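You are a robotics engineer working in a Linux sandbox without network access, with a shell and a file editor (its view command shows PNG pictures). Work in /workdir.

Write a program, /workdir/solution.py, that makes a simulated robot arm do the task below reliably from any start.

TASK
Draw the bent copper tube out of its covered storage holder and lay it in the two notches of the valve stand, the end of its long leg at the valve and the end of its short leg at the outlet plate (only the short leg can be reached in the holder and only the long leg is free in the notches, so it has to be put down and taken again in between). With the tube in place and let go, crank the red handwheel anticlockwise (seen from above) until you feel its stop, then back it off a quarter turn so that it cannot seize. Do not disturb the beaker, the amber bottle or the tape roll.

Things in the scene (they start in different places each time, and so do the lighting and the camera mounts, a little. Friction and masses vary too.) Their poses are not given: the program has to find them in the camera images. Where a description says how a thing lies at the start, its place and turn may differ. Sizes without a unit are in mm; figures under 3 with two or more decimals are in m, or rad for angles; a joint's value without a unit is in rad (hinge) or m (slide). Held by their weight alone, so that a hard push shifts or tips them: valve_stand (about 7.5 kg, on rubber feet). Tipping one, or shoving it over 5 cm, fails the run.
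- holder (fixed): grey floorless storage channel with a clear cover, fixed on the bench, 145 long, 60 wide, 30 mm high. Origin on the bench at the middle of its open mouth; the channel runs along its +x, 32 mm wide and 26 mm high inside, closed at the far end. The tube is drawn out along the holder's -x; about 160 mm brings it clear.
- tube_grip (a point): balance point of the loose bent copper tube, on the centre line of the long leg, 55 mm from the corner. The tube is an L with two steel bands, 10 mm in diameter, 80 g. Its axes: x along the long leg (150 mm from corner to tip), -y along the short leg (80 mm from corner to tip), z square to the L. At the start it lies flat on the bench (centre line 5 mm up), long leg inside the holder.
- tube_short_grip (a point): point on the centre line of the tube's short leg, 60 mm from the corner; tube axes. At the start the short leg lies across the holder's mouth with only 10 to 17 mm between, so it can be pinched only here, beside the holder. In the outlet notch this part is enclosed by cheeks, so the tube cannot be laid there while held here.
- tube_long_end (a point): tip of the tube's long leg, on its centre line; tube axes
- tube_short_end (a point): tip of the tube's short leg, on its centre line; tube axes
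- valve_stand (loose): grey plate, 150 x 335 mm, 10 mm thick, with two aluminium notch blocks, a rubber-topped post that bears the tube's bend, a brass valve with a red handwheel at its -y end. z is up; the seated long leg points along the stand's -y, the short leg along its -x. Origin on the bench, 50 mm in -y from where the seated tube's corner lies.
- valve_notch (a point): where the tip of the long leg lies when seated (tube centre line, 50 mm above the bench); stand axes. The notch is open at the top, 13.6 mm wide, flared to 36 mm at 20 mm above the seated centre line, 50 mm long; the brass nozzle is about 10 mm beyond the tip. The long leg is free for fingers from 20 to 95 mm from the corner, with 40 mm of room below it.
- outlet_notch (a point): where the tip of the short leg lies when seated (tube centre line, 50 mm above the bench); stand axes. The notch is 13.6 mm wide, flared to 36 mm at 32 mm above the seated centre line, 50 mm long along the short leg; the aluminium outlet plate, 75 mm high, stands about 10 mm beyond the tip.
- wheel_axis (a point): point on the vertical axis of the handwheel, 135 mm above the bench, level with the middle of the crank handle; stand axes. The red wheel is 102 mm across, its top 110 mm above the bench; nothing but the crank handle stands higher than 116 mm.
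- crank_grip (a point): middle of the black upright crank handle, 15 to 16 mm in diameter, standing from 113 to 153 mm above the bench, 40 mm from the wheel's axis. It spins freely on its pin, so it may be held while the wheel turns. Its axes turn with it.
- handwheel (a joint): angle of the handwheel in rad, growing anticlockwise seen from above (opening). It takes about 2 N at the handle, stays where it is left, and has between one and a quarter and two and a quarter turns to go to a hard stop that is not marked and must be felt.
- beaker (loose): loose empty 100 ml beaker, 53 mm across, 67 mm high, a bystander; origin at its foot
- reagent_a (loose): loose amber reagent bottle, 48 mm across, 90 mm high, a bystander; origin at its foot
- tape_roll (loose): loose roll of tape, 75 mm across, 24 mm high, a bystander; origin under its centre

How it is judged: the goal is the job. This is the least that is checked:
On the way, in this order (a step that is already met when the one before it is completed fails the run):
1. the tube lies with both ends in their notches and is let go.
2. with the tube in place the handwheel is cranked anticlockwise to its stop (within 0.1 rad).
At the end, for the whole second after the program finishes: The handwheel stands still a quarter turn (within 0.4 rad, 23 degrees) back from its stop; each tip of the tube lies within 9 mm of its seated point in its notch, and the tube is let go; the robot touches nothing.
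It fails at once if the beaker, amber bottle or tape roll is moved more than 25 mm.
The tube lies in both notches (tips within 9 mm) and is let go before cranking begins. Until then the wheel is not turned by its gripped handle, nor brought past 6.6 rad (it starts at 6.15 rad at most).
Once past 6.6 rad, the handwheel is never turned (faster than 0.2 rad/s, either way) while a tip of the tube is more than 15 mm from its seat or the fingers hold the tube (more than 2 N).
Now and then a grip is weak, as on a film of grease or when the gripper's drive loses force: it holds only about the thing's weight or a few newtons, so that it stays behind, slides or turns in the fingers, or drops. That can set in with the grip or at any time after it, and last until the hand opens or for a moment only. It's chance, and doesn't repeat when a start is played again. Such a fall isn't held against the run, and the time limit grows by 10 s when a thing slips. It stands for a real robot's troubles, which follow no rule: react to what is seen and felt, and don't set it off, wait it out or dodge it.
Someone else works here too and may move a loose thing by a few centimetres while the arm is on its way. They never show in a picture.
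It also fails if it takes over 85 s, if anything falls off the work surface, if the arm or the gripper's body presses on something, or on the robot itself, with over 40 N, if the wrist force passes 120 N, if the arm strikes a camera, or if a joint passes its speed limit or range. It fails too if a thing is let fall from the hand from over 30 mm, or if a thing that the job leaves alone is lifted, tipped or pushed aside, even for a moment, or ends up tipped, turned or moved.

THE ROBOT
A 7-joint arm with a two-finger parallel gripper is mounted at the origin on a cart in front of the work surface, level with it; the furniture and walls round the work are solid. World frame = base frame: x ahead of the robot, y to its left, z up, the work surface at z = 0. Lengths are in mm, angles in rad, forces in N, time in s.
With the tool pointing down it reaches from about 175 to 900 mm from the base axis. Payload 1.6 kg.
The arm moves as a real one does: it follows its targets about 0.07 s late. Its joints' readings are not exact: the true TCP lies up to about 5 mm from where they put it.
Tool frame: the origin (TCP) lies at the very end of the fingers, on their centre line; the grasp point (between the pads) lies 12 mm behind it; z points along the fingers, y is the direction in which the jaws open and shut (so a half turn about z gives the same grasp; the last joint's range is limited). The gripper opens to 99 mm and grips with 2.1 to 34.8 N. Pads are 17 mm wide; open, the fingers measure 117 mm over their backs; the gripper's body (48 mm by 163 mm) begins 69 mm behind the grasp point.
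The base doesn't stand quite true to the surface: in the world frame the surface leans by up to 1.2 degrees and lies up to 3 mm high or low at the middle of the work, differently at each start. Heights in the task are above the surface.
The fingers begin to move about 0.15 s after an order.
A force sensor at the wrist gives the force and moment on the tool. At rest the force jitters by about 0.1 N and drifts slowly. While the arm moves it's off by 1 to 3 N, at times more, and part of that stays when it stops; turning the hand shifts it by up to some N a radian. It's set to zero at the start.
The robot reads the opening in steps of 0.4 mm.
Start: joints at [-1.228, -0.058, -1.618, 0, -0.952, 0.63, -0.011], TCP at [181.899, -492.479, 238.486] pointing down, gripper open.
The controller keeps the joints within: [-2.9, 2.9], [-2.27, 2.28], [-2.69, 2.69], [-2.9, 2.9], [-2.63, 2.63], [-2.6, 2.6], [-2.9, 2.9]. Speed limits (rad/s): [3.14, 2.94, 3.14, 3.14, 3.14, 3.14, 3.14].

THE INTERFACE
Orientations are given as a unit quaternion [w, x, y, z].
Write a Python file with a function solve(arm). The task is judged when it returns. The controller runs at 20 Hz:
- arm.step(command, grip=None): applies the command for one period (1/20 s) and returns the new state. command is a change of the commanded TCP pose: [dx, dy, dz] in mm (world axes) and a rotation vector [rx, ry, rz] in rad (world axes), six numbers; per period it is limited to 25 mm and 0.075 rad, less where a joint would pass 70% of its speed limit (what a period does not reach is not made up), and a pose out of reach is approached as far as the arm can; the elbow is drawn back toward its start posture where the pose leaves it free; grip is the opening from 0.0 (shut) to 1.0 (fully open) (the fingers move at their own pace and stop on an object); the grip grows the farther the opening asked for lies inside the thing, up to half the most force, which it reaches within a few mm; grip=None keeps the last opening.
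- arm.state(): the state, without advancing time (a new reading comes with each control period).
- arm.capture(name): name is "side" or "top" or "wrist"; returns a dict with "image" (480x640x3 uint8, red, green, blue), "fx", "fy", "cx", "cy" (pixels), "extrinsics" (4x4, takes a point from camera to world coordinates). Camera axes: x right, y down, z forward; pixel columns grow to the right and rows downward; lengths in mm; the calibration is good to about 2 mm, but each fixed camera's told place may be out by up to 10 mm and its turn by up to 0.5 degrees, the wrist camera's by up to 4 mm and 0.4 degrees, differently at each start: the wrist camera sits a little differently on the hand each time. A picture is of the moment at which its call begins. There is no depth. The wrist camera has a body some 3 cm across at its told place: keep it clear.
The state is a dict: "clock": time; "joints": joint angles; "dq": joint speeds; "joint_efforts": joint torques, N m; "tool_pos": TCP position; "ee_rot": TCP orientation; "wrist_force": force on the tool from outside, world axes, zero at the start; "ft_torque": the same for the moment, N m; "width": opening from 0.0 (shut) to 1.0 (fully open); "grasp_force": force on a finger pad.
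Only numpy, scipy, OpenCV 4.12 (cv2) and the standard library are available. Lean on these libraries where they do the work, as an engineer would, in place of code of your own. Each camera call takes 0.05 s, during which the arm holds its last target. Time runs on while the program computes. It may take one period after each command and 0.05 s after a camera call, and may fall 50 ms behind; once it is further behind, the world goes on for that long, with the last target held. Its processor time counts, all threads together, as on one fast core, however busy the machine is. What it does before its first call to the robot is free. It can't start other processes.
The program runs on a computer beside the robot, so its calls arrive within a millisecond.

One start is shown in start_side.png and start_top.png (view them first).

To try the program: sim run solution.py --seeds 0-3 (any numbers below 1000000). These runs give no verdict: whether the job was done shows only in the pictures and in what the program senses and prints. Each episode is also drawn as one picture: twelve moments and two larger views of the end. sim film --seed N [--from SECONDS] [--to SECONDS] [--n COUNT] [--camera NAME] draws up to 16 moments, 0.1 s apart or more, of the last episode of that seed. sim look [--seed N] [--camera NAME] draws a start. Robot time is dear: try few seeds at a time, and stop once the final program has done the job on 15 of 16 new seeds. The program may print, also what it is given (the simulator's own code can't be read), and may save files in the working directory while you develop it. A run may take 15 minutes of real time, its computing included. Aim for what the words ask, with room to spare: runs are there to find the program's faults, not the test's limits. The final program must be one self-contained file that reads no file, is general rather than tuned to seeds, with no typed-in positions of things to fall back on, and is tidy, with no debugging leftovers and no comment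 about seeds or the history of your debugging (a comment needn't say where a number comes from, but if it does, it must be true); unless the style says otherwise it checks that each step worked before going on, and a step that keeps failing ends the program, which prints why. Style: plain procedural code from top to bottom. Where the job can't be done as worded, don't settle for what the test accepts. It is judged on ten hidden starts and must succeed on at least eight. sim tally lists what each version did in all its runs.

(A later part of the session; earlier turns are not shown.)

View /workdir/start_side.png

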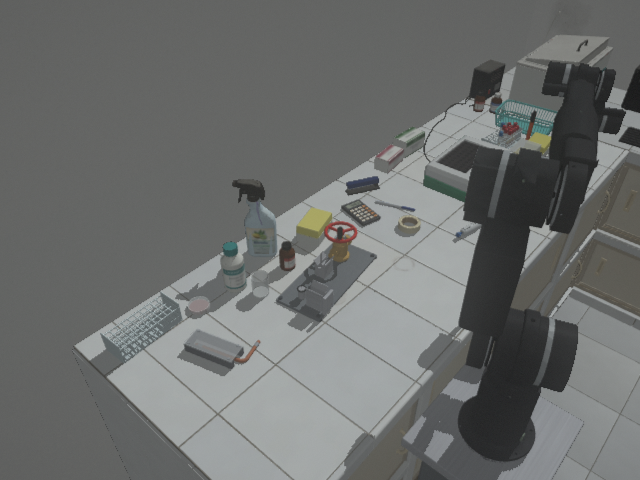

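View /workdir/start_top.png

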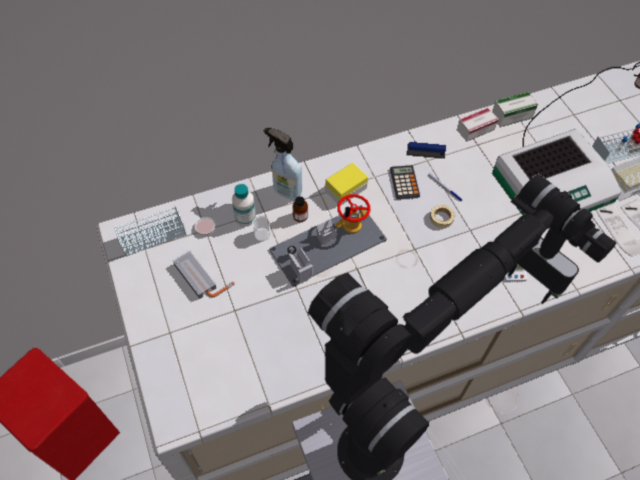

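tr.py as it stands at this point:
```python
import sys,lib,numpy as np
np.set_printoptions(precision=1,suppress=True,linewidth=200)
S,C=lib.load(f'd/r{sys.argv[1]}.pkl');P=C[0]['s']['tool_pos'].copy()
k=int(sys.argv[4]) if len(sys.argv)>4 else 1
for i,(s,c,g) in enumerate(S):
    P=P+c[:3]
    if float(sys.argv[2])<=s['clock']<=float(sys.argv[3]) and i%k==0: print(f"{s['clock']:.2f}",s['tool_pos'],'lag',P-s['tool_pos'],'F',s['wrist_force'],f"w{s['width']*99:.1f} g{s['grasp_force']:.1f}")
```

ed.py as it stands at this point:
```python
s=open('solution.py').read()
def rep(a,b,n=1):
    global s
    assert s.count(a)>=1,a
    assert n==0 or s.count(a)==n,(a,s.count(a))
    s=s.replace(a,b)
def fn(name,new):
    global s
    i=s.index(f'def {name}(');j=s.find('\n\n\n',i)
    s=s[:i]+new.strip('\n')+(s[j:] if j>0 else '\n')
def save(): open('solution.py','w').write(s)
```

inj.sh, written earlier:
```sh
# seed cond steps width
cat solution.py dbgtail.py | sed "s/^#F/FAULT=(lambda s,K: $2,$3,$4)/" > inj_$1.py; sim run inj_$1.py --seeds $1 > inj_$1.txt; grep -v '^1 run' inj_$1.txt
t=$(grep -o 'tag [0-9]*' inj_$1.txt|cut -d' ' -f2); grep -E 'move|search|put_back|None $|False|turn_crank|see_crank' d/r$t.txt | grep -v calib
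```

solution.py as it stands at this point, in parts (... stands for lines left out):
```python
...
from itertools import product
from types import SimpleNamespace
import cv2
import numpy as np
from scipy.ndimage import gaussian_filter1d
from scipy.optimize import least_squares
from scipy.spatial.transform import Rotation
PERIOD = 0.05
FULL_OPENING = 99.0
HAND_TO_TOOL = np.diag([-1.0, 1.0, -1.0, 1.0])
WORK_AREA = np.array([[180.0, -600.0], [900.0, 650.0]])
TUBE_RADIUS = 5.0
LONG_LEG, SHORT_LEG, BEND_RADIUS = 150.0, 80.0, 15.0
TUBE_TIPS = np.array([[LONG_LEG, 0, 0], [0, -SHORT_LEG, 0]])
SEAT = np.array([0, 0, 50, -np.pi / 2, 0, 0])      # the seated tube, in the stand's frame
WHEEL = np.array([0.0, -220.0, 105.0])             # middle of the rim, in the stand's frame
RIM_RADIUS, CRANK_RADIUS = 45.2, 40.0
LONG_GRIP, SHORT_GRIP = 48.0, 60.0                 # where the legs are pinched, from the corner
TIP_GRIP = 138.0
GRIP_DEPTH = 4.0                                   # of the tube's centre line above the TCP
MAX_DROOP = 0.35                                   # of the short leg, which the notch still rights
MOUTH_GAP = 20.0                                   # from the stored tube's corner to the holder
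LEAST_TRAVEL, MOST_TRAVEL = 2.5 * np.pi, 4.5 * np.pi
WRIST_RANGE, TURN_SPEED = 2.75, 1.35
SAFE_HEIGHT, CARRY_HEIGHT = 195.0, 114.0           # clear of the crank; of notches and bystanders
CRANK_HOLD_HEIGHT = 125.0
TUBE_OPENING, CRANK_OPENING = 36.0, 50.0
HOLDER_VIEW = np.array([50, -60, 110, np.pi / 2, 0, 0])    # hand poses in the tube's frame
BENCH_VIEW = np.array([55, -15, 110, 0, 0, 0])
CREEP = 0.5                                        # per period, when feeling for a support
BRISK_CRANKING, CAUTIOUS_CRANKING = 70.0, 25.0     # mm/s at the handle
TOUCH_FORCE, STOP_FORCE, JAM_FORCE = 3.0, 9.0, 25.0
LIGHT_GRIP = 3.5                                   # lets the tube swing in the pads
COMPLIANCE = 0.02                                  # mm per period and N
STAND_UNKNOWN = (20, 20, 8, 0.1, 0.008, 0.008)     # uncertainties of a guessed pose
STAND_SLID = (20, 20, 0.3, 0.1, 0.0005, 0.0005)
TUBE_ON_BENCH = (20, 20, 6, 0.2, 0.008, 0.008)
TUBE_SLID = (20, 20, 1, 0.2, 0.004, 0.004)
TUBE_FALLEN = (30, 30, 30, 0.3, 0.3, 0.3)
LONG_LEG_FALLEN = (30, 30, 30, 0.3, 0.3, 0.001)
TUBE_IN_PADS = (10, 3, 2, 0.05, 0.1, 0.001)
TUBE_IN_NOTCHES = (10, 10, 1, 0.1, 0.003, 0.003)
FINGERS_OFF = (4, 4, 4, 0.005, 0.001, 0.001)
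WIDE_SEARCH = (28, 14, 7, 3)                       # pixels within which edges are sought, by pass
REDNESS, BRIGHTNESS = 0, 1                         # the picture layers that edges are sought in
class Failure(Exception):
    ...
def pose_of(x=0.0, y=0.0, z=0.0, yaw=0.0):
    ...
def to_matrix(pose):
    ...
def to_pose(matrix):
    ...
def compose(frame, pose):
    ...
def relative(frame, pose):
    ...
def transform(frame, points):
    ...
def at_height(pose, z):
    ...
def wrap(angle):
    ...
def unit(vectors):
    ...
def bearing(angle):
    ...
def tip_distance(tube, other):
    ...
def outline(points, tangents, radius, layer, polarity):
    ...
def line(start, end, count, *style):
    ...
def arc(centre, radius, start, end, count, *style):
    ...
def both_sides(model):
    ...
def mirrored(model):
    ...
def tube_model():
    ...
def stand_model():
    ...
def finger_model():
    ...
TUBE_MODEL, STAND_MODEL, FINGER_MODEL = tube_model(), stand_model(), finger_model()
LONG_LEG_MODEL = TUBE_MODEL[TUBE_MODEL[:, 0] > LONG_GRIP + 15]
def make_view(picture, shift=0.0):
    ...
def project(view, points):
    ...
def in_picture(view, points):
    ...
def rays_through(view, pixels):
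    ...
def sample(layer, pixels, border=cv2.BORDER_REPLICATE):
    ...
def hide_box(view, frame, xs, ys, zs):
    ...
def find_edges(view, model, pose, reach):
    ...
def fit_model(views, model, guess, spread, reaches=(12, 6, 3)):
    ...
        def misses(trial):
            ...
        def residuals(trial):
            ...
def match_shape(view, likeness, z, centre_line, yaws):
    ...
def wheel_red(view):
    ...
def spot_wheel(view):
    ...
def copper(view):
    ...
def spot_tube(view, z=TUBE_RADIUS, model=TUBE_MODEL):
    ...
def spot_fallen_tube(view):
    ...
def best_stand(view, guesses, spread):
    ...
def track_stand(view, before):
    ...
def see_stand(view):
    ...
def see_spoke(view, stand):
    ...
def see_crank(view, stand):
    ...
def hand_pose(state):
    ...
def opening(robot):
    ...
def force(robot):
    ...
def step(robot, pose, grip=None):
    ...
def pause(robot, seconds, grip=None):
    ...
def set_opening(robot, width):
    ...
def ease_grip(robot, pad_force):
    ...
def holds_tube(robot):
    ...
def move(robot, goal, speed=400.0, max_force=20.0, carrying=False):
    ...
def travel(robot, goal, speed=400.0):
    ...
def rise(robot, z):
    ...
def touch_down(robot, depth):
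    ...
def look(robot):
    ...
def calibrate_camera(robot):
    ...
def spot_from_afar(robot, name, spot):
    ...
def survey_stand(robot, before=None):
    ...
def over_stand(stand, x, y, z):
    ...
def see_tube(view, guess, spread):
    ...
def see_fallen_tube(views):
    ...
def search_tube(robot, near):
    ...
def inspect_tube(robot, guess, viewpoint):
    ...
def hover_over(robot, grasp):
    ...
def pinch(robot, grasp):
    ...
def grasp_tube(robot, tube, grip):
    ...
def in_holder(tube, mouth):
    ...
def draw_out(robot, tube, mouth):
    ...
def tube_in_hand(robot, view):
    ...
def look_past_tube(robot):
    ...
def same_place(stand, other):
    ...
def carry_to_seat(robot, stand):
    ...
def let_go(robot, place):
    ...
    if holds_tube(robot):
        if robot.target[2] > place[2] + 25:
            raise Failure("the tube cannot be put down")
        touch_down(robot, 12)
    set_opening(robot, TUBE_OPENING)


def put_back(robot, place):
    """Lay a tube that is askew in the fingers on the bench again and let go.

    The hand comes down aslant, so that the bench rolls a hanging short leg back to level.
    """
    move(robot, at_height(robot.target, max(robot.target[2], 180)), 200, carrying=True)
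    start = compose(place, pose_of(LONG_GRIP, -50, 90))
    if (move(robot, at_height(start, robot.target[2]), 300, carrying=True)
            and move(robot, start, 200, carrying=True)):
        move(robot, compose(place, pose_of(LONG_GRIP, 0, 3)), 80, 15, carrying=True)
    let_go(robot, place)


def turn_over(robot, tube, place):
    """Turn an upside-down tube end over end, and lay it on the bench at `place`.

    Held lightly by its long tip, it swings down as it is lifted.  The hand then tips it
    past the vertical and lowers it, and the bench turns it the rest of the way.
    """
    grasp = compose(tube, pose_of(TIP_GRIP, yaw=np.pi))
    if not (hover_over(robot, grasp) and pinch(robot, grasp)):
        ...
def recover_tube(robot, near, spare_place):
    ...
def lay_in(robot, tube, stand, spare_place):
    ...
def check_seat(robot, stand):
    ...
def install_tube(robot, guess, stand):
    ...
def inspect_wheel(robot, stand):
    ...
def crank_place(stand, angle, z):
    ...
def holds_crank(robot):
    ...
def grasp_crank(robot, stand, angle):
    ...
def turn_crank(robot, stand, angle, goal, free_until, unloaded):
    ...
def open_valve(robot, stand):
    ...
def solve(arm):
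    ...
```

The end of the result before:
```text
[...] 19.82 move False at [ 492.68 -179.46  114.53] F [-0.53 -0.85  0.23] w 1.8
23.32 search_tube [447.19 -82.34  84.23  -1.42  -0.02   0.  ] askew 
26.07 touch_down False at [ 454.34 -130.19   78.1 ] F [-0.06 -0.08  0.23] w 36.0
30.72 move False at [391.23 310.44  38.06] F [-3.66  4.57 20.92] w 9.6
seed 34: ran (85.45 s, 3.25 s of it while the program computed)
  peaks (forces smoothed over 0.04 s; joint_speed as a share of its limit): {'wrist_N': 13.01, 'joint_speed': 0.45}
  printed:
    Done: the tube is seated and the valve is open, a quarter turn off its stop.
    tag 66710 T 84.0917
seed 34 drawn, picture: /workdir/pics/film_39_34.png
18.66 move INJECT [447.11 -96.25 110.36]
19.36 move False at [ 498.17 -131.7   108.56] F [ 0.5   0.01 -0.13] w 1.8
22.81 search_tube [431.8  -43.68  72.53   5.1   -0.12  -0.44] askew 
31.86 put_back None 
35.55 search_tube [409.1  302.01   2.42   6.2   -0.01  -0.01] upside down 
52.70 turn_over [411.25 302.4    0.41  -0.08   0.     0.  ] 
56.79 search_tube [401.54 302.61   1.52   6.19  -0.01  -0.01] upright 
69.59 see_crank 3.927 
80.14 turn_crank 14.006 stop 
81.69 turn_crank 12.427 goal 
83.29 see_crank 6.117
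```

```bash
cd /workdir; python3 tr.py 64066 28.8 30.8 2 | cut -c1-110; sim film --seed 32 --from 26 --to 31 --n 12 --camera wrist; cp $(ls -t pics/part*|head -1) m.png; sim film --seed 34 --from 18.6 --to 32 --n 16 --camera wrist; cp $(ls -t pics/part*|head -1) m2.png; grep in_hand d/r66210.txt
```

View /workdir/m.png

View /workdir/m2.png

```text
28.82 [387.1 258.9 179.4] lag [-0.3 10.1  0.6] F [-0.2  1.6 -0.9] w9.3 g17.4
28.92 [384.7 272.4 178.9] lag [0.8 3.8 1.1] F [-0.2  1.  -0.6] w9.3 g17.4
29.02 [384.5 275.9 179. ] lag [1.  0.3 1. ] F [ 0.6  0.1 -0.4] w9.3 g17.4
29.12 [385.3 275.7 179.2] lag [ 0.2  0.5 -5. ] F [0.3 0.1 0.3] w9.3 g17.4
29.22 [386.8 276.1 172.7] lag [ -1.3   0.1 -11.9] F [ 0.8 -0.1  0.4] w9.3 g17.4
29.32 [386.6 276.  155.9] lag [ -1.1   0.2 -14.4] F [ 0.9 -0.4  0.3] w9.3 g17.4
29.42 [385.2 275.  134. ] lag [  0.3   1.2 -11.7] F [ 0.2 -0.4  0.1] w9.3 g17.4
29.52 [384.8 274.8 113.7] lag [ 0.7  1.5 -8.8] F [ 0.5  0.3 -0.9] w9.3 g17.4
29.62 [384.2 274.4  98.3] lag [ 1.3  1.8 -3. ] F [ 0.2  0.1 -1. ] w9.3 g17.4
29.72 [384.4 274.5  91.9] lag [1.1 1.7 1.5] F [ 0.3  0.  -1.2] w9.3 g17.4
29.82 [385.3 275.2  92.5] lag [ 0.4  2.  -0.8] F [ 0.4 -0.3 -0.4] w9.3 g17.4
29.92 [387.3 278.5  91.6] lag [-1.   2.5 -6.6] F [ 0.7 -0.3  0.3] w9.3 g17.4
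30.02 [387.7 282.5  84.6] lag [-0.8  2.2 -6.3] F [ 0.9  0.3 -0.4] w9.3 g17.4
30.12 [387.4 286.   76.2] lag [ 0.1  2.6 -4.6] F [ 0.9  0.4 -0.1] w9.3 g17.4
30.22 [387.6 289.5  68.7] lag [ 0.6  2.9 -3.7] F [ 0.7 -0.4  0.4] w9.3 g17.4
30.32 [388.3 293.3  62.2] lag [ 0.5  2.8 -3.9] F [0.5 0.2 0.4] w9.3 g17.4
30.42 [389.5 297.5  56.1] lag [-0.   2.5 -4.5] F [1.4 0.  2.5] w9.3 g17.4
30.52 [390.4 301.5  49.9] lag [-0.4  2.2 -5. ] F [ 1.3 -0.3  2.2] w9.3 g17.4
30.62 [390.7 305.1  42.9] lag [-0.1  2.5 -4.8] F [ 1.6 -0.2  2.4] w9.3 g17.4
30.72 [391.2 310.4  38.1] lag [-0.4 -3.5  1.4] F [-3.7  4.6 20.9] w9.6 g17.3
picture: /workdir/pics/part_4_32.png
picture: /workdir/pics/part_5_34.png
16.56 tube_in_hand [-47.83   0.     4.     0.     0.     0.  ] 
18.96 tube_in_hand [-47.79   0.     4.     0.     0.     0.  ] 
19.91 tube_in_hand [-47.75   0.     4.     0.     0.     0.  ]
```

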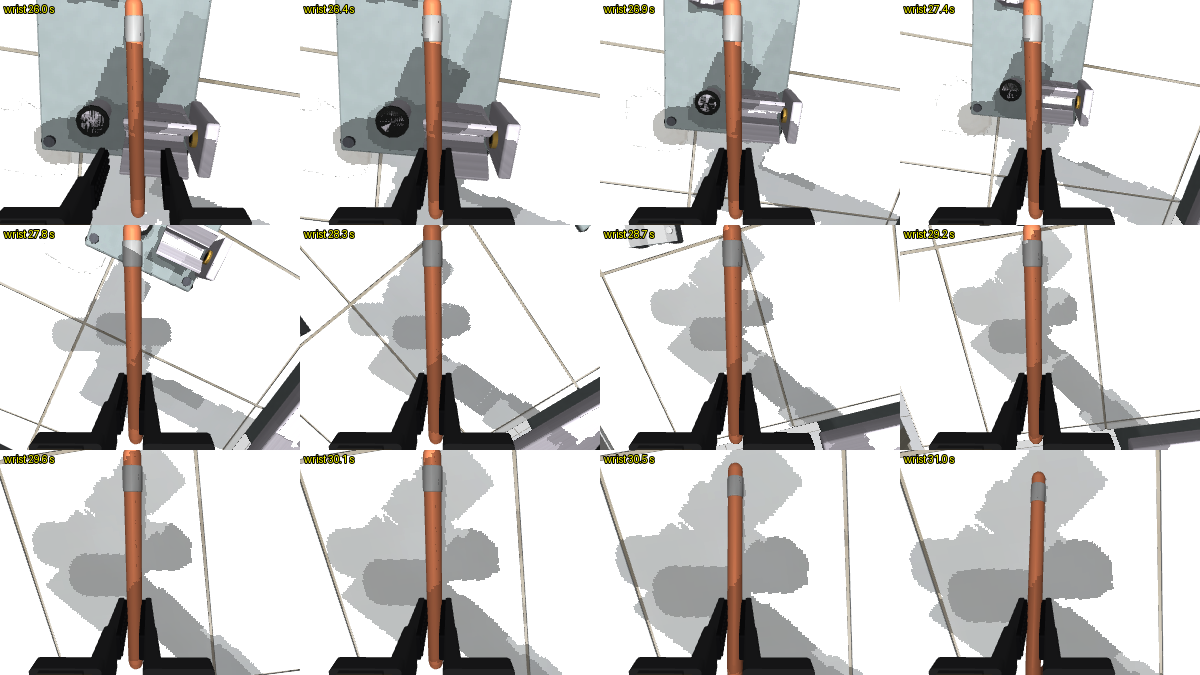

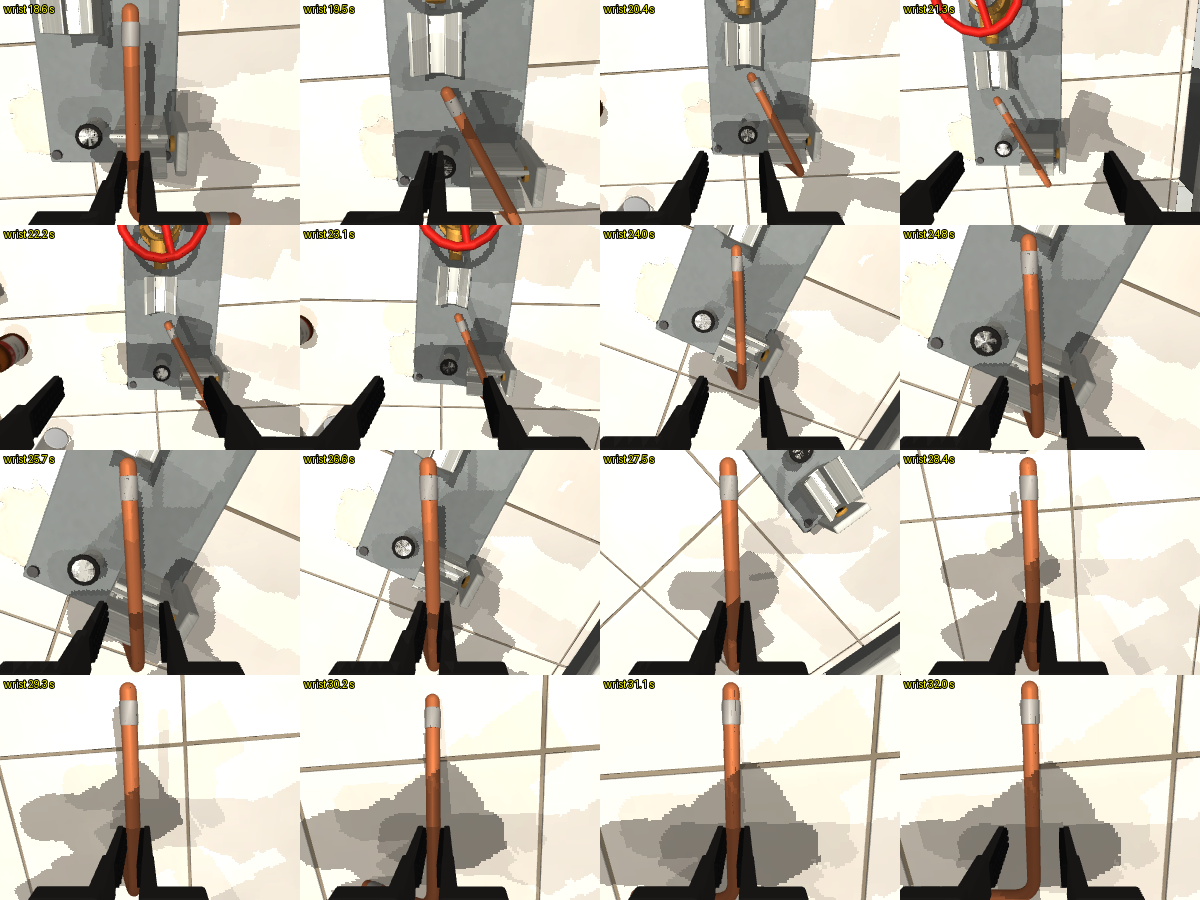

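```bash
cd /workdir; cat > e10.py <<'E'
from ed import *
fn('put_back','''
def put_back(robot, place):
    """Lay a tube that is askew in the fingers on the bench again and let go.

    The hand comes down tipped sideways, so that a hanging short leg meets the bench at a
    slant and is rolled back to level.
    """
    height = max(robot.target[2], 180)
    move(robot, at_height(robot.target, height), 200, carrying=True)
    for y, z, roll, speed in ((-35, height, 0, 300), (-35, 105, -0.75, 150), (-10, 42, -0.6, 80),
                              (0, 3, 0, 60)):
        goal = compose(place, np.array([LONG_GRIP, y, z, 0, 0, roll]))
        if not move(robot, goal, speed, 15, carrying=True):
            break
    let_go(robot, place)
''')
save()
E
python3 e10.py
bash inj.sh 32 "K['grips']==2 and K['held']>40 and abs(s['dq']).max()<0.05 and s['tool_pos'][1]<100" 6 20 > a2 &
bash inj.sh 34 "K['grips']==2 and K['held']>30 and abs(s['dq']).max()<0.05 and s['tool_pos'][1]<120" 8 20 > a3 &
wait; cat a2 a3; sim film --seed 32 --from 27 --to 34 --n 12 --camera side; cp $(ls -t pics/part*|head -1) m.png
```

View /workdir/m.png

```bash
cd /workdir; sed -n '1,60p;395,1010p' solution.py
```

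```text
seed 32: ran (67.03 s, 2.17 s of it while the program computed)
  peaks (forces smoothed over 0.04 s; joint_speed as a share of its limit): {'wrist_N': 13.85, 'joint_speed': 0.41}
  printed:
    Done: the tube is seated and the valve is open, a quarter turn off its stop.
    tag 64066 T 65.675
seed 32 drawn, picture: /workdir/pics/film_41_32.png
19.06 move INJECT [ 444.16 -152.52  113.18]
19.66 move False at [ 492.71 -179.44  114.51] F [ 0.15 -0.89  0.4 ] w 1.8
23.02 search_tube [447.32 -84.46  82.06  -1.41  -0.03   0.  ] askew 
25.77 touch_down False at [ 455.02 -132.23   76.73] F [-0.04  0.13  0.32] w 36.0
32.97 put_back None 
36.73 search_tube [345.8  335.45   1.92   6.11  -0.02  -0.  ] upright 
50.02 see_crank 3.203 
61.73 turn_crank 14.022 stop 
63.27 turn_crank 12.427 goal 
64.88 see_crank 6.109 
seed 34: ran (65.43 s, 2.23 s of it while the program computed)
  peaks (forces smoothed over 0.04 s; joint_speed as a share of its limit): {'wrist_N': 12.49, 'joint_speed': 0.42}
  printed:
    Done: the tube is seated and the valve is open, a quarter turn off its stop.
    tag 66710 T 64.0667
seed 34 drawn, picture: /workdir/pics/film_42_34.png
18.48 move INJECT [447.1  -96.24 110.49]
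19.18 move False at [ 498.12 -131.7   108.7 ] F [ 0.8  -0.53 -0.44] w 1.8
22.74 search_tube [472.43 -40.42  69.03   4.48  -0.18   0.28] askew 
26.04 touch_down False at [461.58 -86.8   70.73] F [-0.04  0.19 -0.02] w 36.0
32.89 put_back None 
36.67 search_tube [405.97 303.8    1.49   6.19  -0.02  -0.01] upright 
49.57 see_crank 3.927 
60.12 turn_crank 14.009 stop 
61.67 turn_crank 12.427 goal 
63.27 see_crank 6.126 
picture: /workdir/pics/part_6_32.png
```

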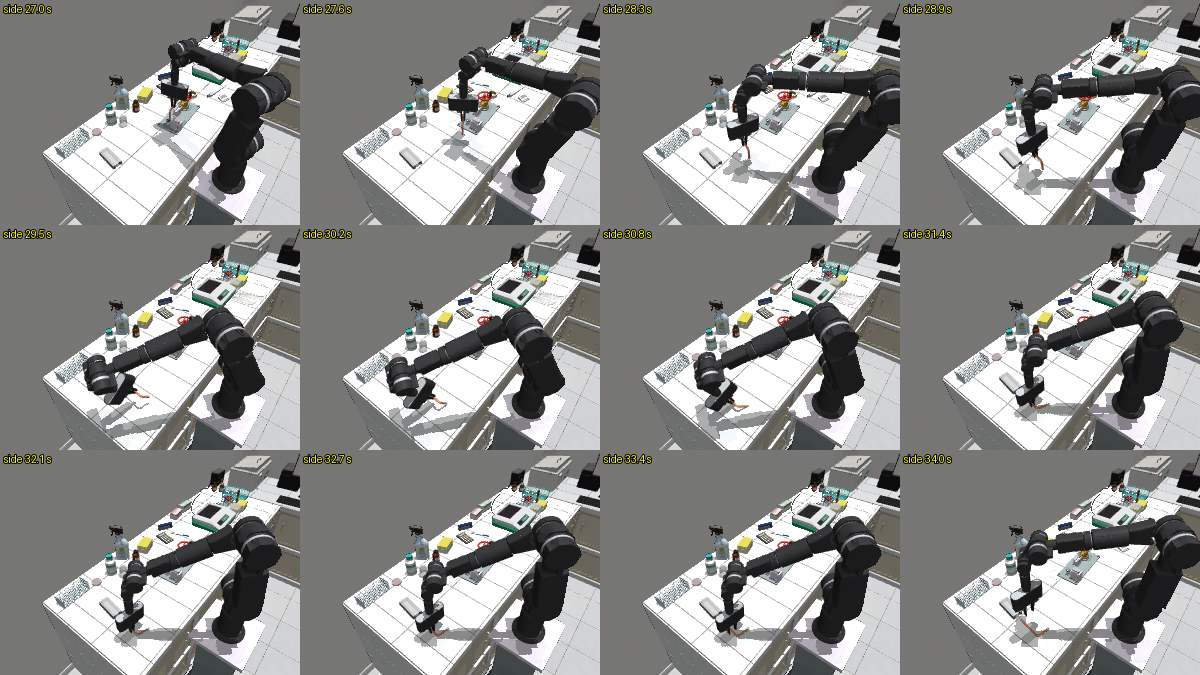

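```text
"""Draw the copper tube out of its holder, lay it in the valve stand, open the valve.

Lengths are in mm, angles in rad, forces in N.  A pose is (x, y, z, yaw, pitch, roll).
The tube's frame is at its corner.  The stand's frame is on the bench, under the seated
corner.  The hand's frame is at the TCP, with z up and x toward the wrist camera.
"""
from itertools import product
from types import SimpleNamespace

import cv2
import numpy as np
from scipy.ndimage import gaussian_filter1d
from scipy.optimize import least_squares
from scipy.spatial.transform import Rotation

PERIOD = 0.05
FULL_OPENING = 99.0
HAND_TO_TOOL = np.diag([-1.0, 1.0, -1.0, 1.0])
WORK_AREA = np.array([[180.0, -600.0], [900.0, 650.0]])

TUBE_RADIUS = 5.0
LONG_LEG, SHORT_LEG, BEND_RADIUS = 150.0, 80.0, 15.0
TUBE_TIPS = np.array([[LONG_LEG, 0, 0], [0, -SHORT_LEG, 0]])
SEAT = np.array([0, 0, 50, -np.pi / 2, 0, 0])      # the seated tube, in the stand's frame
WHEEL = np.array([0.0, -220.0, 105.0])             # middle of the rim, in the stand's frame
RIM_RADIUS, CRANK_RADIUS = 45.2, 40.0

LONG_GRIP, SHORT_GRIP = 48.0, 60.0                 # where the legs are pinched, from the corner
TIP_GRIP = 138.0
GRIP_DEPTH = 4.0                                   # of the tube's centre line above the TCP
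MAX_DROOP = 0.35                                   # of the short leg, which the notch still rights
MOUTH_GAP = 20.0                                   # from the stored tube's corner to the holder
LEAST_TRAVEL, MOST_TRAVEL = 2.5 * np.pi, 4.5 * np.pi

WRIST_RANGE, TURN_SPEED = 2.75, 1.35
SAFE_HEIGHT, CARRY_HEIGHT = 195.0, 114.0           # clear of the crank; of notches and bystanders
CRANK_HOLD_HEIGHT = 125.0
TUBE_OPENING, CRANK_OPENING = 36.0, 50.0
HOLDER_VIEW = np.array([50, -60, 110, np.pi / 2, 0, 0])    # hand poses in the tube's frame
BENCH_VIEW = np.array([55, -15, 110, 0, 0, 0])
CREEP = 0.5                                        # per period, when feeling for a support
BRISK_CRANKING, CAUTIOUS_CRANKING = 70.0, 25.0     # mm/s at the handle
TOUCH_FORCE, STOP_FORCE, JAM_FORCE = 3.0, 9.0, 25.0
LIGHT_GRIP = 3.5                                   # lets the tube swing in the pads
COMPLIANCE = 0.02                                  # mm per period and N

STAND_UNKNOWN = (20, 20, 8, 0.1, 0.008, 0.008)     # uncertainties of a guessed pose
STAND_SLID = (20, 20, 0.3, 0.1, 0.0005, 0.0005)
TUBE_ON_BENCH = (20, 20, 6, 0.2, 0.008, 0.008)
TUBE_SLID = (20, 20, 1, 0.2, 0.004, 0.004)
TUBE_FALLEN = (30, 30, 30, 0.3, 0.3, 0.3)
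LONG_LEG_FALLEN = (30, 30, 30, 0.3, 0.3, 0.001)
TUBE_IN_PADS = (10, 3, 2, 0.05, 0.1, 0.001)
TUBE_IN_NOTCHES = (10, 10, 1, 0.1, 0.003, 0.003)
FINGERS_OFF = (4, 4, 4, 0.005, 0.001, 0.001)
WIDE_SEARCH = (28, 14, 7, 3)                       # pixels within which edges are sought, by pass
REDNESS, BRIGHTNESS = 0, 1                         # the picture layers that edges are sought in


class Failure(Exception):
    folded = red.mean(axis=1).reshape(3, -1).sum(axis=0)
    return angles[gaussian_filter1d(folded, 10, mode="wrap").argmax()]


def see_crank(view, stand):
    """The crank's angle in the stand's frame (the spoke with the black handle), or None."""
    candidates = see_spoke(view, stand) + 2 * np.pi / 3 * np.arange(3)
    handle = np.concatenate([5 * bearing(np.arange(8) * np.pi / 4) + (0, 0, z)
                             for z in (20, 32, 45)])
    points = WHEEL + CRANK_RADIUS * bearing(candidates)[:, None] + handle
    pixels = project(view, transform(stand, points))
    lightness = sample(view.layers[BRIGHTNESS] + wheel_red(view), pixels)
    lightness = np.percentile(lightness, 75, axis=1)
    darkest, second = np.sort(lightness)[:2]
    return candidates[lightness.argmin()] if second - darkest > 0.2 else None


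# ---------------------------------------------------------------- moving the arm
# `robot` holds the arm, its latest state, the commanded hand pose and the camera's offset.

def hand_pose(state):
    tool = np.eye(4)
    tool[:3, :3] = Rotation.from_quat(state["ee_rot"], scalar_first=True).as_matrix()
    tool[:3, 3] = state["tool_pos"]
    return to_pose(tool @ HAND_TO_TOOL)


def opening(robot):
    return robot.state["width"] * FULL_OPENING


def force(robot):
    return np.array(robot.state["wrist_force"])


def step(robot, pose, grip=None):
    turn = Rotation.from_euler("ZYX", pose[3:]) * Rotation.from_euler("ZYX", robot.target[3:]).inv()
    robot.state = robot.arm.step(np.r_[pose[:3] - robot.target[:3], turn.as_rotvec()], grip)
    robot.target = pose.copy()


def pause(robot, seconds, grip=None):
    for _ in range(round(seconds / PERIOD)):
        step(robot, robot.target, grip)


def set_opening(robot, width):
    """Open or shut the fingers and wait until they stand still."""
    pause(robot, 0.3, width / FULL_OPENING)
    for _ in range(20):
        before = opening(robot)
        pause(robot, PERIOD)
        if abs(opening(robot) - before) < 0.5:
            break


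def ease_grip(robot, pad_force):
    """Open the shut fingers by fractions of a millimetre until they press with `pad_force`."""
    width = opening(robot) - 1
    for _ in range(8):
        pause(robot, 0.35, width / FULL_OPENING)
        excess = robot.state["grasp_force"] - pad_force
        if abs(excess) < 0.5:
            break
        width += 0.045 * excess


def holds_tube(robot):
    return opening(robot) > 3


def move(robot, goal, speed=400.0, max_force=20.0, carrying=False):
    """Move in a straight line.  False if stopped by a contact or by losing the tube."""
    start, goal = robot.target, goal.copy()
    azimuth = np.arctan2(goal[1], goal[0])
    goal[3] = azimuth + np.clip(wrap(goal[3] - azimuth), -WRIST_RANGE, WRIST_RANGE)
    distance, turn = np.linalg.norm(goal[:3] - start[:3]), np.linalg.norm(goal[3:] - start[3:])
    duration = max(distance / speed, turn / TURN_SPEED)
    ramp = int(np.clip(max(np.sqrt(distance / 1000), np.sqrt(turn / 5)), 0, speed / 1000) / PERIOD)
    rates = np.convolve(np.ones(int(duration / PERIOD) + 1), np.ones(ramp + 1))
    resting = force(robot)
    for share in np.r_[np.cumsum(rates) / rates.sum(), 1, 1]:
        step(robot, start + share * (goal - start))
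        if np.linalg.norm(force(robot) - resting) > max_force:
            step(robot, np.r_[robot.state["tool_pos"], robot.target[3:]])
            return False
        if carrying and not holds_tube(robot):
            return False
    return True


def travel(robot, goal, speed=400.0):
    """A move through free space, which must succeed."""
    if not move(robot, goal, speed):
        raise Failure("the arm met an obstacle")
    if np.linalg.norm(robot.state["tool_pos"] - goal[:3]) > 15:
        raise Failure("the arm cannot reach its target")


def rise(robot, z):
    """Go straight up, to height z at least."""
    if robot.target[2] < z:
        travel(robot, robot.target + pose_of(z=z - robot.target[2]))


def touch_down(robot, depth):
    """Creep down by `depth` at most; on contact, ease off and return True."""
    pause(robot, 0.1)
    resting = force(robot)
    for _ in range(int(depth / CREEP)):
        step(robot, robot.target - pose_of(z=CREEP))
        if force(robot)[2] - resting[2] > TOUCH_FORCE:
            step(robot, robot.target + pose_of(z=robot.state["tool_pos"][2] + 0.7 - robot.target[2]))
            return True
    return False


def look(robot):
    """A wrist view from the camera's corrected place, with the gripper marked as hiding it."""
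    pause(robot, 0.1)
    hand = hand_pose(robot.state)
    view = make_view(robot.arm.capture("wrist"), to_matrix(hand)[:3, :3] @ robot.camera_offset)
    for side in (-1, 1):
        pad = side * opening(robot) / 2
        hide_box(view, hand, (-9, 10), (pad - side, pad + 9 * side), (-1, 75))
        hide_box(view, hand, (-12, 13), (pad, pad + 30 * side), (68, 80))
    return view


def calibrate_camera(robot):
    """Correct the wrist camera's told place by where it sees the open fingers."""
    for _ in range(3):
        pause(robot, 0.1)
        view, hand = make_view(robot.arm.capture("wrist")), hand_pose(robot.state)
        seen, quality = fit_model([view], FINGER_MODEL, hand, FINGERS_OFF, reaches=(18, 8, 3))
        if quality > 0.6:
            robot.camera_offset = -relative(hand, seen)[:3]
            return
        travel(robot, robot.target + pose_of(x=30))
    raise Failure("the wrist camera does not show the fingers")


# ---------------------------------------------------------------- finding things

def spot_from_afar(robot, name, spot):
    for camera in ("top", "side"):
        place = spot(make_view(robot.arm.capture(camera)))
        if place is not None:
            return place
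    raise Failure(f"the fixed cameras do not show the {name}")


def survey_stand(robot, before=None):
    """Find the stand afresh, from high above its wheel."""
    for attempt in range(3):
        if before is None or attempt:
            wheel = spot_from_afar(robot, "handwheel", spot_wheel)
        else:
            wheel = transform(before, WHEEL)
        rise(robot, SAFE_HEIGHT)
        travel(robot, compose(pose_of(wheel[0], wheel[1], 290, robot.target[3]), pose_of(-45, -20)))
        stand = see_stand(look(robot))
        if stand is not None:
            return stand
    raise Failure("the wrist camera does not show the valve stand")


def over_stand(stand, x, y, z):
    """A level hand pose above the stand, the camera toward the valve."""
    pose = compose(stand, pose_of(x, y, z, SEAT[3]))
    return at_height(pose, pose[2])


def see_tube(view, guess, spread):
    """The tube's pose, where it was expected or elsewhere at that height; or None."""
    tube, quality = fit_model([view], TUBE_MODEL, guess, spread)
    if quality < 0.8:
        elsewhere = spot_tube(view, guess[2])
        if elsewhere is not None:
            other, other_quality = fit_model([view], TUBE_MODEL, elsewhere, spread)
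            if other_quality > quality:
                tube, quality = other, other_quality
    return tube if quality > 0.6 else None


def see_fallen_tube(views):
    """The pose of a tube that may lie anyhow, and its posture; or None twice.

    The posture is "upright", "upside down" (the pose is then its mirror image's) or
    "askew" (leaning on something, so that only its long leg may be known).
    """
    fits = []
    for posture, model in (("upright", TUBE_MODEL), ("upside down", mirrored(TUBE_MODEL))):
        for view, z in zip(views * 2, (5, 25, 45, 70)):
            guess = spot_tube(view, z, model)
            if guess is not None:
                fits.append((*fit_model(views, model, guess, TUBE_FALLEN, WIDE_SEARCH), posture))
    if not fits:
        return None, None
    tube, quality, posture = max(fits, key=lambda fit: fit[1])
    if quality > 0.55:
        return tube, posture if np.abs(tube[4:]).max() < 0.25 else "askew"
    guesses = [compose(tube * [1, 1, 1, 1, 1, 0], pose_of(corner + slide, yaw=yaw))
               for corner, yaw in ((0, 0), (LONG_LEG, np.pi)) for slide in (-25, 0, 25)]
    fits = [fit_model(views, LONG_LEG_MODEL, guess, LONG_LEG_FALLEN, WIDE_SEARCH)
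            for guess in guesses]
    tube, quality = max(fits, key=lambda fit: fit[1])
    return (tube, "askew") if quality > 0.5 else (None, None)


def search_tube(robot, near):
    """Find a lost tube from two viewpoints.  Returns its pose and posture."""
    set_opening(robot, TUBE_OPENING)
    rise(robot, SAFE_HEIGHT)
    pause(robot, PERIOD, 1.0)
    for _ in range(3):
        middle = transform(near, (LONG_GRIP, -20, 0))
        above = pose_of(middle[0], middle[1], SAFE_HEIGHT + 30, robot.target[3])
        views = []
        for side in (-45, 45):
            travel(robot, compose(above, pose_of(35, side)))
            views.append(look(robot))
        near, posture = see_fallen_tube(views)
        if near is None:
            near = spot_from_afar(robot, "tube", spot_fallen_tube)
            continue
        both_legs = transform(near, [(0, -50, 0), (0, 50, 0), (110, 0, 0)])
        if all(in_picture(view, both_legs).all() for view in views):
            return near, posture
    raise Failure("the tube is lost")


# ---------------------------------------------------------------- handling the tube

def inspect_tube(robot, guess, viewpoint):
    """The pose of a tube that lies on the bench, seen from `viewpoint` in its frame; or None."""
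    pause(robot, PERIOD, TUBE_OPENING / FULL_OPENING)
    rise(robot, guess[2] + 40)
    travel(robot, compose(at_height(guess, guess[2]), viewpoint))
    return see_tube(look(robot), guess, TUBE_ON_BENCH)


def hover_over(robot, grasp):
    """Come to 45 mm short of a grasp pose, from straight above if the hand is high."""
    pause(robot, PERIOD, TUBE_OPENING / FULL_OPENING)
    hover = compose(grasp, pose_of(z=45))
    if robot.target[2] > hover[2] + 100:
        travel(robot, at_height(hover, robot.target[2]))
    return move(robot, hover, max_force=10)


def pinch(robot, grasp):
    """Feel down round the tube until the fingertips meet its support, and shut them."""
    if not move(robot, compose(grasp, pose_of(z=3)), speed=100, max_force=6):
        return False
    touch_down(robot, 11)
    set_opening(robot, 0)
    return abs(opening(robot) - 2 * TUBE_RADIUS) < 3


def grasp_tube(robot, tube, grip):
    """Take the tube at `grip`, after a last look.  Returns its pose and whether it is held."""
    for _ in range(3):
        if not hover_over(robot, compose(tube, grip)):
            break
        seen = see_tube(look(robot), tube, TUBE_SLID)
        if seen is None:
            break
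        if tip_distance(seen, tube) < 8:
            return seen, pinch(robot, compose(seen, grip))
        tube = seen
    return tube, False


def in_holder(tube, mouth):
    """Whether the long tip is in the channel, or too near its mouth to be lifted."""
    x, y, _, yaw, _, _ = relative(mouth, compose(tube, pose_of(LONG_LEG)))
    return -12 < x < LONG_LEG + 20 and abs(y) < 35 and abs(yaw) < 0.6


def draw_out(robot, tube, mouth):
    """Slide the tube out along its long leg and let go.  Returns where it should be."""
    tube, held = grasp_tube(robot, tube, pose_of(y=-SHORT_GRIP, yaw=np.pi / 2))
    if held:
        grasp = robot.target
        length = relative(mouth, tube)[0] + LONG_LEG + 30
        pull = transform(tube, (-length, 0, 0)) - tube[:3]
        move(robot, grasp + pose_of(z=2), speed=50)
        move(robot, grasp + pose_of(pull[0], pull[1], 4), speed=120, max_force=12, carrying=True)
        touch_down(robot, 10)
        tube = tube + pose_of(*(robot.target - grasp)[:2])
    set_opening(robot, TUBE_OPENING)
    return tube


def tube_in_hand(robot, view):
    """The tube's pose in the hand's frame, or None if it has turned too far to be seated."""
    hand = hand_pose(robot.state)
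    expected = compose(hand, pose_of(-LONG_GRIP, 0, GRIP_DEPTH))
    tube, quality = fit_model([view], LONG_LEG_MODEL, expected, TUBE_IN_PADS, WIDE_SEARCH)
    along, _, _, _, pitch, _ = relative(hand, tube)
    if quality < 0.4 or abs(pitch) > 0.15 or abs(along + LONG_GRIP) > 10:
        return None
    held = pose_of(along, 0, GRIP_DEPTH)
    # The short leg must show beside the fingers, somewhere between level and a slight droop.
    droops = np.linspace(-0.2, MAX_DROOP, 40)[:, None]
    short_leg = np.stack(np.broadcast_arrays(np.linspace(-2, 8, 6), -75 * np.cos(droops),
                                             -75 * np.sin(droops)), axis=-1)
    pixels = project(view, transform(compose(hand, held), short_leg))
    return held if (sample(copper(view), pixels, cv2.BORDER_CONSTANT) > 0.7).sum() >= 4 else None


def look_past_tube(robot):
    """A view with the held tube marked as hiding it, and the tube's pose in the hand."""
    view = look(robot)
    held = tube_in_hand(robot, view)
    hide_box(view, hand_pose(robot.state), (-LONG_GRIP, LONG_LEG - LONG_GRIP), (-7, 7), (2, 6))
    return view, held


def same_place(stand, other):
    return tip_distance(compose(stand, SEAT), compose(other, SEAT)) < 4


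def carry_to_seat(robot, stand):
    """Bring the held tube just above its seat, checking the stand and the grip on the way.

    It is carried low, so that it does not bounce far if it slips.  Returns the stand's
    latest pose, and the hand pose that seats the tube (None if the tube has slipped).
    """
    lifted = at_height(robot.target, stand[2] + CARRY_HEIGHT)
    if not move(robot, lifted, 200, carrying=True) or look_past_tube(robot)[1] is None:
        return stand, None
    surveyed = False
    for attempt in range(5):
        x, y = (0, -LONG_GRIP) if attempt else (-55, -15)    # first a stop short of the wheel
        if not move(robot, over_stand(stand, x, y, CARRY_HEIGHT), 250, 12, carrying=True):
            return stand, None
        view, held = look_past_tube(robot)
        if held is None:
            return stand, None
        seen = track_stand(view, stand)
        if seen is None and not surveyed:
            stand, surveyed = survey_stand(robot, stand), True
            travel(robot, over_stand(stand, 0, -LONG_GRIP, SAFE_HEIGHT))
            continue
        seen = stand if seen is None else seen
        if attempt and same_place(seen, stand):
            return seen, compose(compose(seen, SEAT), -held)
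        stand = seen
    raise Failure("the valve stand is not seen in the same place twice")


def let_go(robot, place):
    """Set the tube down on the bench at `place`; it is never dropped from a height."""
    if holds_tube(robot):
        if robot.target[2] > place[2] + 25:
            raise Failure("the tube cannot be put down")
        touch_down(robot, 12)
    set_opening(robot, TUBE_OPENING)


def put_back(robot, place):
    """Lay a tube that is askew in the fingers on the bench again and let go.

    The hand comes down tipped sideways, so that a hanging short leg meets the bench at a
    slant and is rolled back to level.
    """
    height = max(robot.target[2], 180)
    move(robot, at_height(robot.target, height), 200, carrying=True)
    for y, z, roll, speed in ((-35, height, 0, 300), (-35, 105, -0.75, 150), (-10, 42, -0.6, 80),
                              (0, 3, 0, 60)):
        goal = compose(place, np.array([LONG_GRIP, y, z, 0, 0, roll]))
        if not move(robot, goal, speed, 15, carrying=True):
            break
    let_go(robot, place)


def turn_over(robot, tube, place):
    """Turn an upside-down tube end over end, and lay it on the bench at `place`.

    Held lightly by its long tip, it swings down as it is lifted.  The hand then tips it
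    past the vertical and lowers it, and the bench turns it the rest of the way.
    """
    grasp = compose(tube, pose_of(TIP_GRIP, yaw=np.pi))
    if not (hover_over(robot, grasp) and pinch(robot, grasp)):
        return tube
    ease_grip(robot, LIGHT_GRIP)
    move(robot, at_height(robot.target, place[2] + 240), 150, carrying=True)
    set_opening(robot, 0)
    if not holds_tube(robot):
        return tube
    for x, z, pitch, speed in ((30, 240, 0, 300), (45, 140, 0.85, 200), (100, 90, 0.7, 90),
                               (TIP_GRIP, 2, 0, 90)):
        goal = compose(place, np.array([x, 0, z, 0, pitch, 0]))
        if not move(robot, goal, speed, 15, carrying=True):
            break
    let_go(robot, place)
    return compose(at_height(robot.target, place[2]), pose_of(-TIP_GRIP))


def recover_tube(robot, near, spare_place):
    """The pose of a tube that has got away, once it lies level and right side up."""
    for _ in range(4):
        tube, posture = search_tube(robot, near)
        if posture == "upright":
            return tube
        if posture == "upside down":
            near = turn_over(robot, tube, spare_place)
            continue
        grasp = pose_of(*transform(tube, (LONG_GRIP, 0, 0)), tube[3])
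        if hover_over(robot, grasp) and pinch(robot, grasp):
            put_back(robot, spare_place)
        near = compose(robot.target, pose_of(-LONG_GRIP))
    raise Failure("the tube could not be laid level and right side up")


def lay_in(robot, tube, stand, spare_place):
    """Take the tube near its balance point and lay it in the notches.

    Returns where the tube should now be, the stand's pose, and whether it was let go seated.
    """
    tube, held = grasp_tube(robot, tube, pose_of(LONG_GRIP))
    if not held:
        return tube, stand, False
    stand, seating = carry_to_seat(robot, stand)
    if seating is not None:
        lowered = (move(robot, seating + pose_of(z=55), 60, 8, carrying=True)
                   and move(robot, seating + pose_of(z=5), 60, 8, carrying=True))
        if lowered and touch_down(robot, 12):
            set_opening(robot, TUBE_OPENING)
            return compose(stand, SEAT), stand, True
    if holds_tube(robot):
        put_back(robot, spare_place)
    return compose(robot.target, pose_of(-LONG_GRIP)), stand, False


def check_seat(robot, stand):
    """Look at the stand with the hand empty.  Returns its pose and whether the tube is seated."""
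    rise(robot, stand[2] + 110)
    pause(robot, PERIOD, 1.0)
    travel(robot, over_stand(stand, -15, -90, SAFE_HEIGHT))
    view = look(robot)
    seen = track_stand(view, stand)
    if seen is None:
        seen = survey_stand(robot, stand)
        travel(robot, over_stand(seen, -15, -90, SAFE_HEIGHT))
        view = look(robot)
    seat = compose(seen, SEAT)
    tube, quality = fit_model([view], TUBE_MODEL, seat, TUBE_IN_NOTCHES)
    return seen, quality > 0.4 and tip_distance(tube, seat) < 6


def install_tube(robot, guess, stand):
    """Get the tube from its holder into the notches.  Returns the stand's latest pose."""
    tube = inspect_tube(robot, guess, HOLDER_VIEW)
    if tube is None:
        tube, _ = search_tube(robot, guess)
    mouth = compose(tube, pose_of(MOUTH_GAP))
    spare_place = at_height(compose(mouth, pose_of(-LONG_LEG - 30)), tube[2])
    for _ in range(7):
        if in_holder(tube, mouth):
            guess = draw_out(robot, tube, mouth)
            tube = inspect_tube(robot, guess, BENCH_VIEW)
            if tube is None:
                tube = recover_tube(robot, guess, spare_place)
            continue
        tube, stand, placed = lay_in(robot, tube, stand, spare_place)
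        if not placed:
            tube = recover_tube(robot, tube, spare_place)
        if placed or tip_distance(tube, compose(stand, SEAT)) < 15:
            stand, seated = check_seat(robot, stand)
            if seated:
                return stand
            if placed:
                tube = recover_tube(robot, tube, spare_place)
    raise Failure("the tube could not be drawn out and seated")


# ---------------------------------------------------------------- turning the wheel

def inspect_wheel(robot, stand):
    """Look down on the wheel.  Returns the stand's pose and the crank's angle in it."""
    set_opening(robot, CRANK_OPENING)
    rise(robot, stand[2] + 175)
    for side in (0, -25, 25):
        travel(robot, over_stand(stand, side, WHEEL[1] + 45, 190))
        view = look(robot)
        seen = track_stand(view, stand)
        if seen is None:
            stand = survey_stand(robot, stand)
        elif not same_place(seen, stand):
            stand = seen
        else:
            angle = see_crank(view, seen)
            if angle is not None:
                return seen, angle
    raise Failure("the crank handle is not seen")


def crank_place(stand, angle, z):
    x, y, _ = WHEEL + CRANK_RADIUS * bearing(angle)
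    return over_stand(stand, x, y, z)


def holds_crank(robot):
    return 13 < opening(robot) < 19


def grasp_crank(robot, stand, angle):
    """Take hold of the handle.  Returns the wrist force from before the grip, or None."""
    travel(robot, crank_place(stand, angle, 170))
    if not move(robot, crank_place(stand, angle, CRANK_HOLD_HEIGHT), speed=100, max_force=6):
        return None
    pause(robot, 0.2)
    unloaded = force(robot)
    set_opening(robot, 0)
    return unloaded if holds_crank(robot) else None


def turn_crank(robot, stand, angle, goal, free_until, unloaded):
    """Lead the handle round from `angle` toward `goal`, giving way across its path.

    The pace is brisk up to `free_until` and cautious after it.  Returns the angle reached
    and why the turning ended: "goal", "stop" or "regrip".
    """
    sense = np.sign(goal - angle)
    axes = to_matrix(stand)[:3, :3]
    give = robot.target - crank_place(stand, angle, CRANK_HOLD_HEIGHT)
    give[3:] = 0
    speed, before = 0.0, robot.state["tool_pos"]
    while sense * (goal - angle) > 1e-6:
        outward, ahead = axes @ bearing(angle), axes @ bearing(angle + sense * np.pi / 2)
        load = force(robot) - unloaded
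        stalled = (robot.state["tool_pos"] - before) @ ahead < 0.3 * speed * PERIOD
        before = robot.state["tool_pos"]
        if not holds_crank(robot) or np.linalg.norm(load) > JAM_FORCE:
            return angle, "regrip"
        if stalled and -load @ ahead > STOP_FORCE:
            lead = (robot.target[:3] - before) @ ahead
            step(robot, robot.target - pose_of(*(0.7 * lead * ahead)))
            return angle - sense * 0.7 * lead / CRANK_RADIUS, "stop"
        across = outward * (load @ outward) + axes[:, 2] * load[2]
        give[:3] += np.clip(COMPLIANCE * across, -0.5, 0.5)
        room = max(sense * (free_until - angle), 0) * CRANK_RADIUS
        speed = min(speed + 8, BRISK_CRANKING, CAUTIOUS_CRANKING + 4 * room)
        angle += sense * min(speed * PERIOD / CRANK_RADIUS, abs(goal - angle))
        step(robot, np.r_[(crank_place(stand, angle, CRANK_HOLD_HEIGHT) + give)[:3], robot.target[3:]])
    pause(robot, 0.2)
    return angle, "goal"


def open_valve(robot, stand):
    """Crank to the stop and back off a quarter turn.  Returns the stand's latest pose."""
    stand, angle = inspect_wheel(robot, stand)
    first, stop = angle, None
    for _ in range(6):
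        unloaded = grasp_crank(robot, stand, angle)
        if unloaded is not None and stop is None:
            angle, reason = turn_crank(robot, stand, angle, first + MOST_TRAVEL + 0.6,
                                       first + LEAST_TRAVEL - 0.15, unloaded)
            if reason == "goal":
                raise Failure("no stop was felt within the wheel's travel")
            if reason == "stop" and angle > first + LEAST_TRAVEL - 0.3:
                # The handle may have crept in the pads, so the spokes tell the true angle.
                angle += wrap(3 * (see_spoke(look(robot), stand) - angle)) / 3
                stop = angle
        if unloaded is not None and stop is not None:
            back = stop - np.pi / 2
            angle, _ = turn_crank(robot, stand, angle, back, back, unloaded)
        stand, seen = inspect_wheel(robot, stand)
        angle += wrap(seen - angle)
        if stop is not None and abs(stop - np.pi / 2 - angle) < 0.15:
            return stand
    raise Failure("the crank handle keeps slipping from the fingers")


# ---------------------------------------------------------------- the job

def solve(arm):
    state = arm.state()
    robot = SimpleNamespace(arm=arm, state=state, target=hand_pose(state), camera_offset=np.zeros(3))
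    try:
        tube = spot_from_afar(robot, "tube", spot_tube)
        calibrate_camera(robot)
        stand = survey_stand(robot)
        stand = install_tube(robot, tube, stand)
        stand = open_valve(robot, stand)
        if not check_seat(robot, stand)[1]:
            raise Failure("the tube has left its seat")
        print("Done: the tube is seated and the valve is open, a quarter turn off its stop.")
    except Failure as failure:
        print(f"Stopped: {failure}.")
```

```bash
cd /workdir; cat > e11.py <<'E'
from ed import *
rep('''TIP_GRIP = 138.0
''','''TIP_GRIP = 138.0                                   # where it is pinched to be turned over
''')
rep('''LEAST_TRAVEL, MOST_TRAVEL = 2.5 * np.pi, 4.5 * np.pi
''','''LEAST_TRAVEL, MOST_TRAVEL = 2.5 * np.pi, 4.5 * np.pi    # of the wheel, to its stop
''')
rep('''WRIST_RANGE, TURN_SPEED = 2.75, 1.35
''','''WRIST_RANGE, TURN_SPEED = 2.75, 1.35               # hand's heading off the radial; rad/s
''')
rep('''            step(robot, robot.target + pose_of(z=robot.state["tool_pos"][2] + 0.7 - robot.target[2]))
''','''            pressed_in = robot.state["tool_pos"][2] - robot.target[2]
            step(robot, robot.target + pose_of(z=pressed_in + 0.7))
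''')
rep('''        step(robot, np.r_[(crank_place(stand, angle, CRANK_HOLD_HEIGHT) + give)[:3], robot.target[3:]])
''','''        place = crank_place(stand, angle, CRANK_HOLD_HEIGHT)[:3] + give
        step(robot, np.r_[place, robot.target[3:]])
''')
rep('''    give = robot.target - crank_place(stand, angle, CRANK_HOLD_HEIGHT)
    give[3:] = 0
''','''    give = (robot.target - crank_place(stand, angle, CRANK_HOLD_HEIGHT))[:3]
''')
rep('give[:3] += np.clip','give += np.clip')
rep('''    robot = SimpleNamespace(arm=arm, state=state, target=hand_pose(state), camera_offset=np.zeros(3))
''','''    robot = SimpleNamespace(arm=arm, state=state, target=hand_pose(state),
                            camera_offset=np.zeros(3))
''')
rep('and its posture; or None twice.','and its posture; (None, None) if not seen.')
save()
E
python3 e11.py; awk 'length>100{print FILENAME": "FNR}' solution.py; for n in $(grep -oE '^def [a-z_]+|^[A-Z_, ]+ =' solution.py | sed 's/def //;s/[,=]/ /g'); do [ $(grep -cw $n solution.py) -lt 2 ] && echo unused $n; done; sim run solution.py --seeds 100-107 | tee f1.txt
```

```text
unused solve
seed 100: ran (41.42 s, 0.37 s of it while the program computed)
  peaks (forces smoothed over 0.04 s; joint_speed as a share of its limit): {'wrist_N': 14.46, 'joint_speed': 0.41}
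  printed:
    Done: the tube is seated and the valve is open, a quarter turn off its stop.
seed 101: ran (43.78 s, 0.42 s of it while the program computed)
  peaks (forces smoothed over 0.04 s; joint_speed as a share of its limit): {'wrist_N': 12.1, 'joint_speed': 0.44}
  printed:
    Done: the tube is seated and the valve is open, a quarter turn off its stop.
seed 102: ran (40.52 s, 0.62 s of it while the program computed)
  peaks (forces smoothed over 0.04 s; joint_speed as a share of its limit): {'wrist_N': 14.65, 'joint_speed': 0.42}; upsets: ['valve_stand was moved 26 mm at 3.1 s']
  printed:
    Done: the tube is seated and the valve is open, a quarter turn off its stop.
seed 103: ran (43.08 s, 0.68 s of it while the program computed)
  peaks (forces smoothed over 0.04 s; joint_speed as a share of its limit): {'wrist_N': 13.17, 'joint_speed': 0.4}; upsets: ['valve_stand was moved 18 mm at 3.1 s']
  printed:
    Done: the tube is seated and the valve is open, a quarter turn off its stop.
seed 104: ran (48.43 s, 1.18 s of it while the program computed)
  peaks (forces smoothed over 0.04 s; joint_speed as a share of its limit): {'wrist_N': 14.14, 'joint_speed': 0.42}
  printed:
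    Done: the tube is seated and the valve is open, a quarter turn off its stop.
seed 105: ran (44.31 s, 0.56 s of it while the program computed)
  peaks (forces smoothed over 0.04 s; joint_speed as a share of its limit): {'wrist_N': 12.41, 'joint_speed': 0.43}; upsets: ['valve_stand was moved 29 mm at 4.0 s']
  printed:
    Done: the tube is seated and the valve is open, a quarter turn off its stop.
seed 106: ran (39.79 s, 0.49 s of it while the program computed)
  peaks (forces smoothed over 0.04 s; joint_speed as a share of its limit): {'wrist_N': 13.75, 'joint_speed': 0.44}
  printed:
    Done: the tube is seated and the valve is open, a quarter turn off its stop.
seed 107: ran (45.16 s, 0.51 s of it while the program computed)
  peaks (forces smoothed over 0.04 s; joint_speed as a share of its limit): {'wrist_N': 13.51, 'joint_speed': 0.42}
  printed:
    Done: the tube is seated and the valve is open, a quarter turn off its stop.
seed 100 drawn, picture: /workdir/pics/film_50_100.png
seed 101 drawn, picture: /workdir/pics/film_50_101.png
seed 102 drawn, picture: /workdir/pics/film_50_102.png
seed 103 drawn, picture: /workdir/pics/film_50_103.png
seed 104 drawn, picture: /workdir/pics/film_50_104.png
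seed 105 drawn, picture: /workdir/pics/film_50_105.png
seed 106 drawn, picture: /workdir/pics/film_50_106.png
seed 107 drawn, picture: /workdir/pics/film_50_107.png
8 run
```

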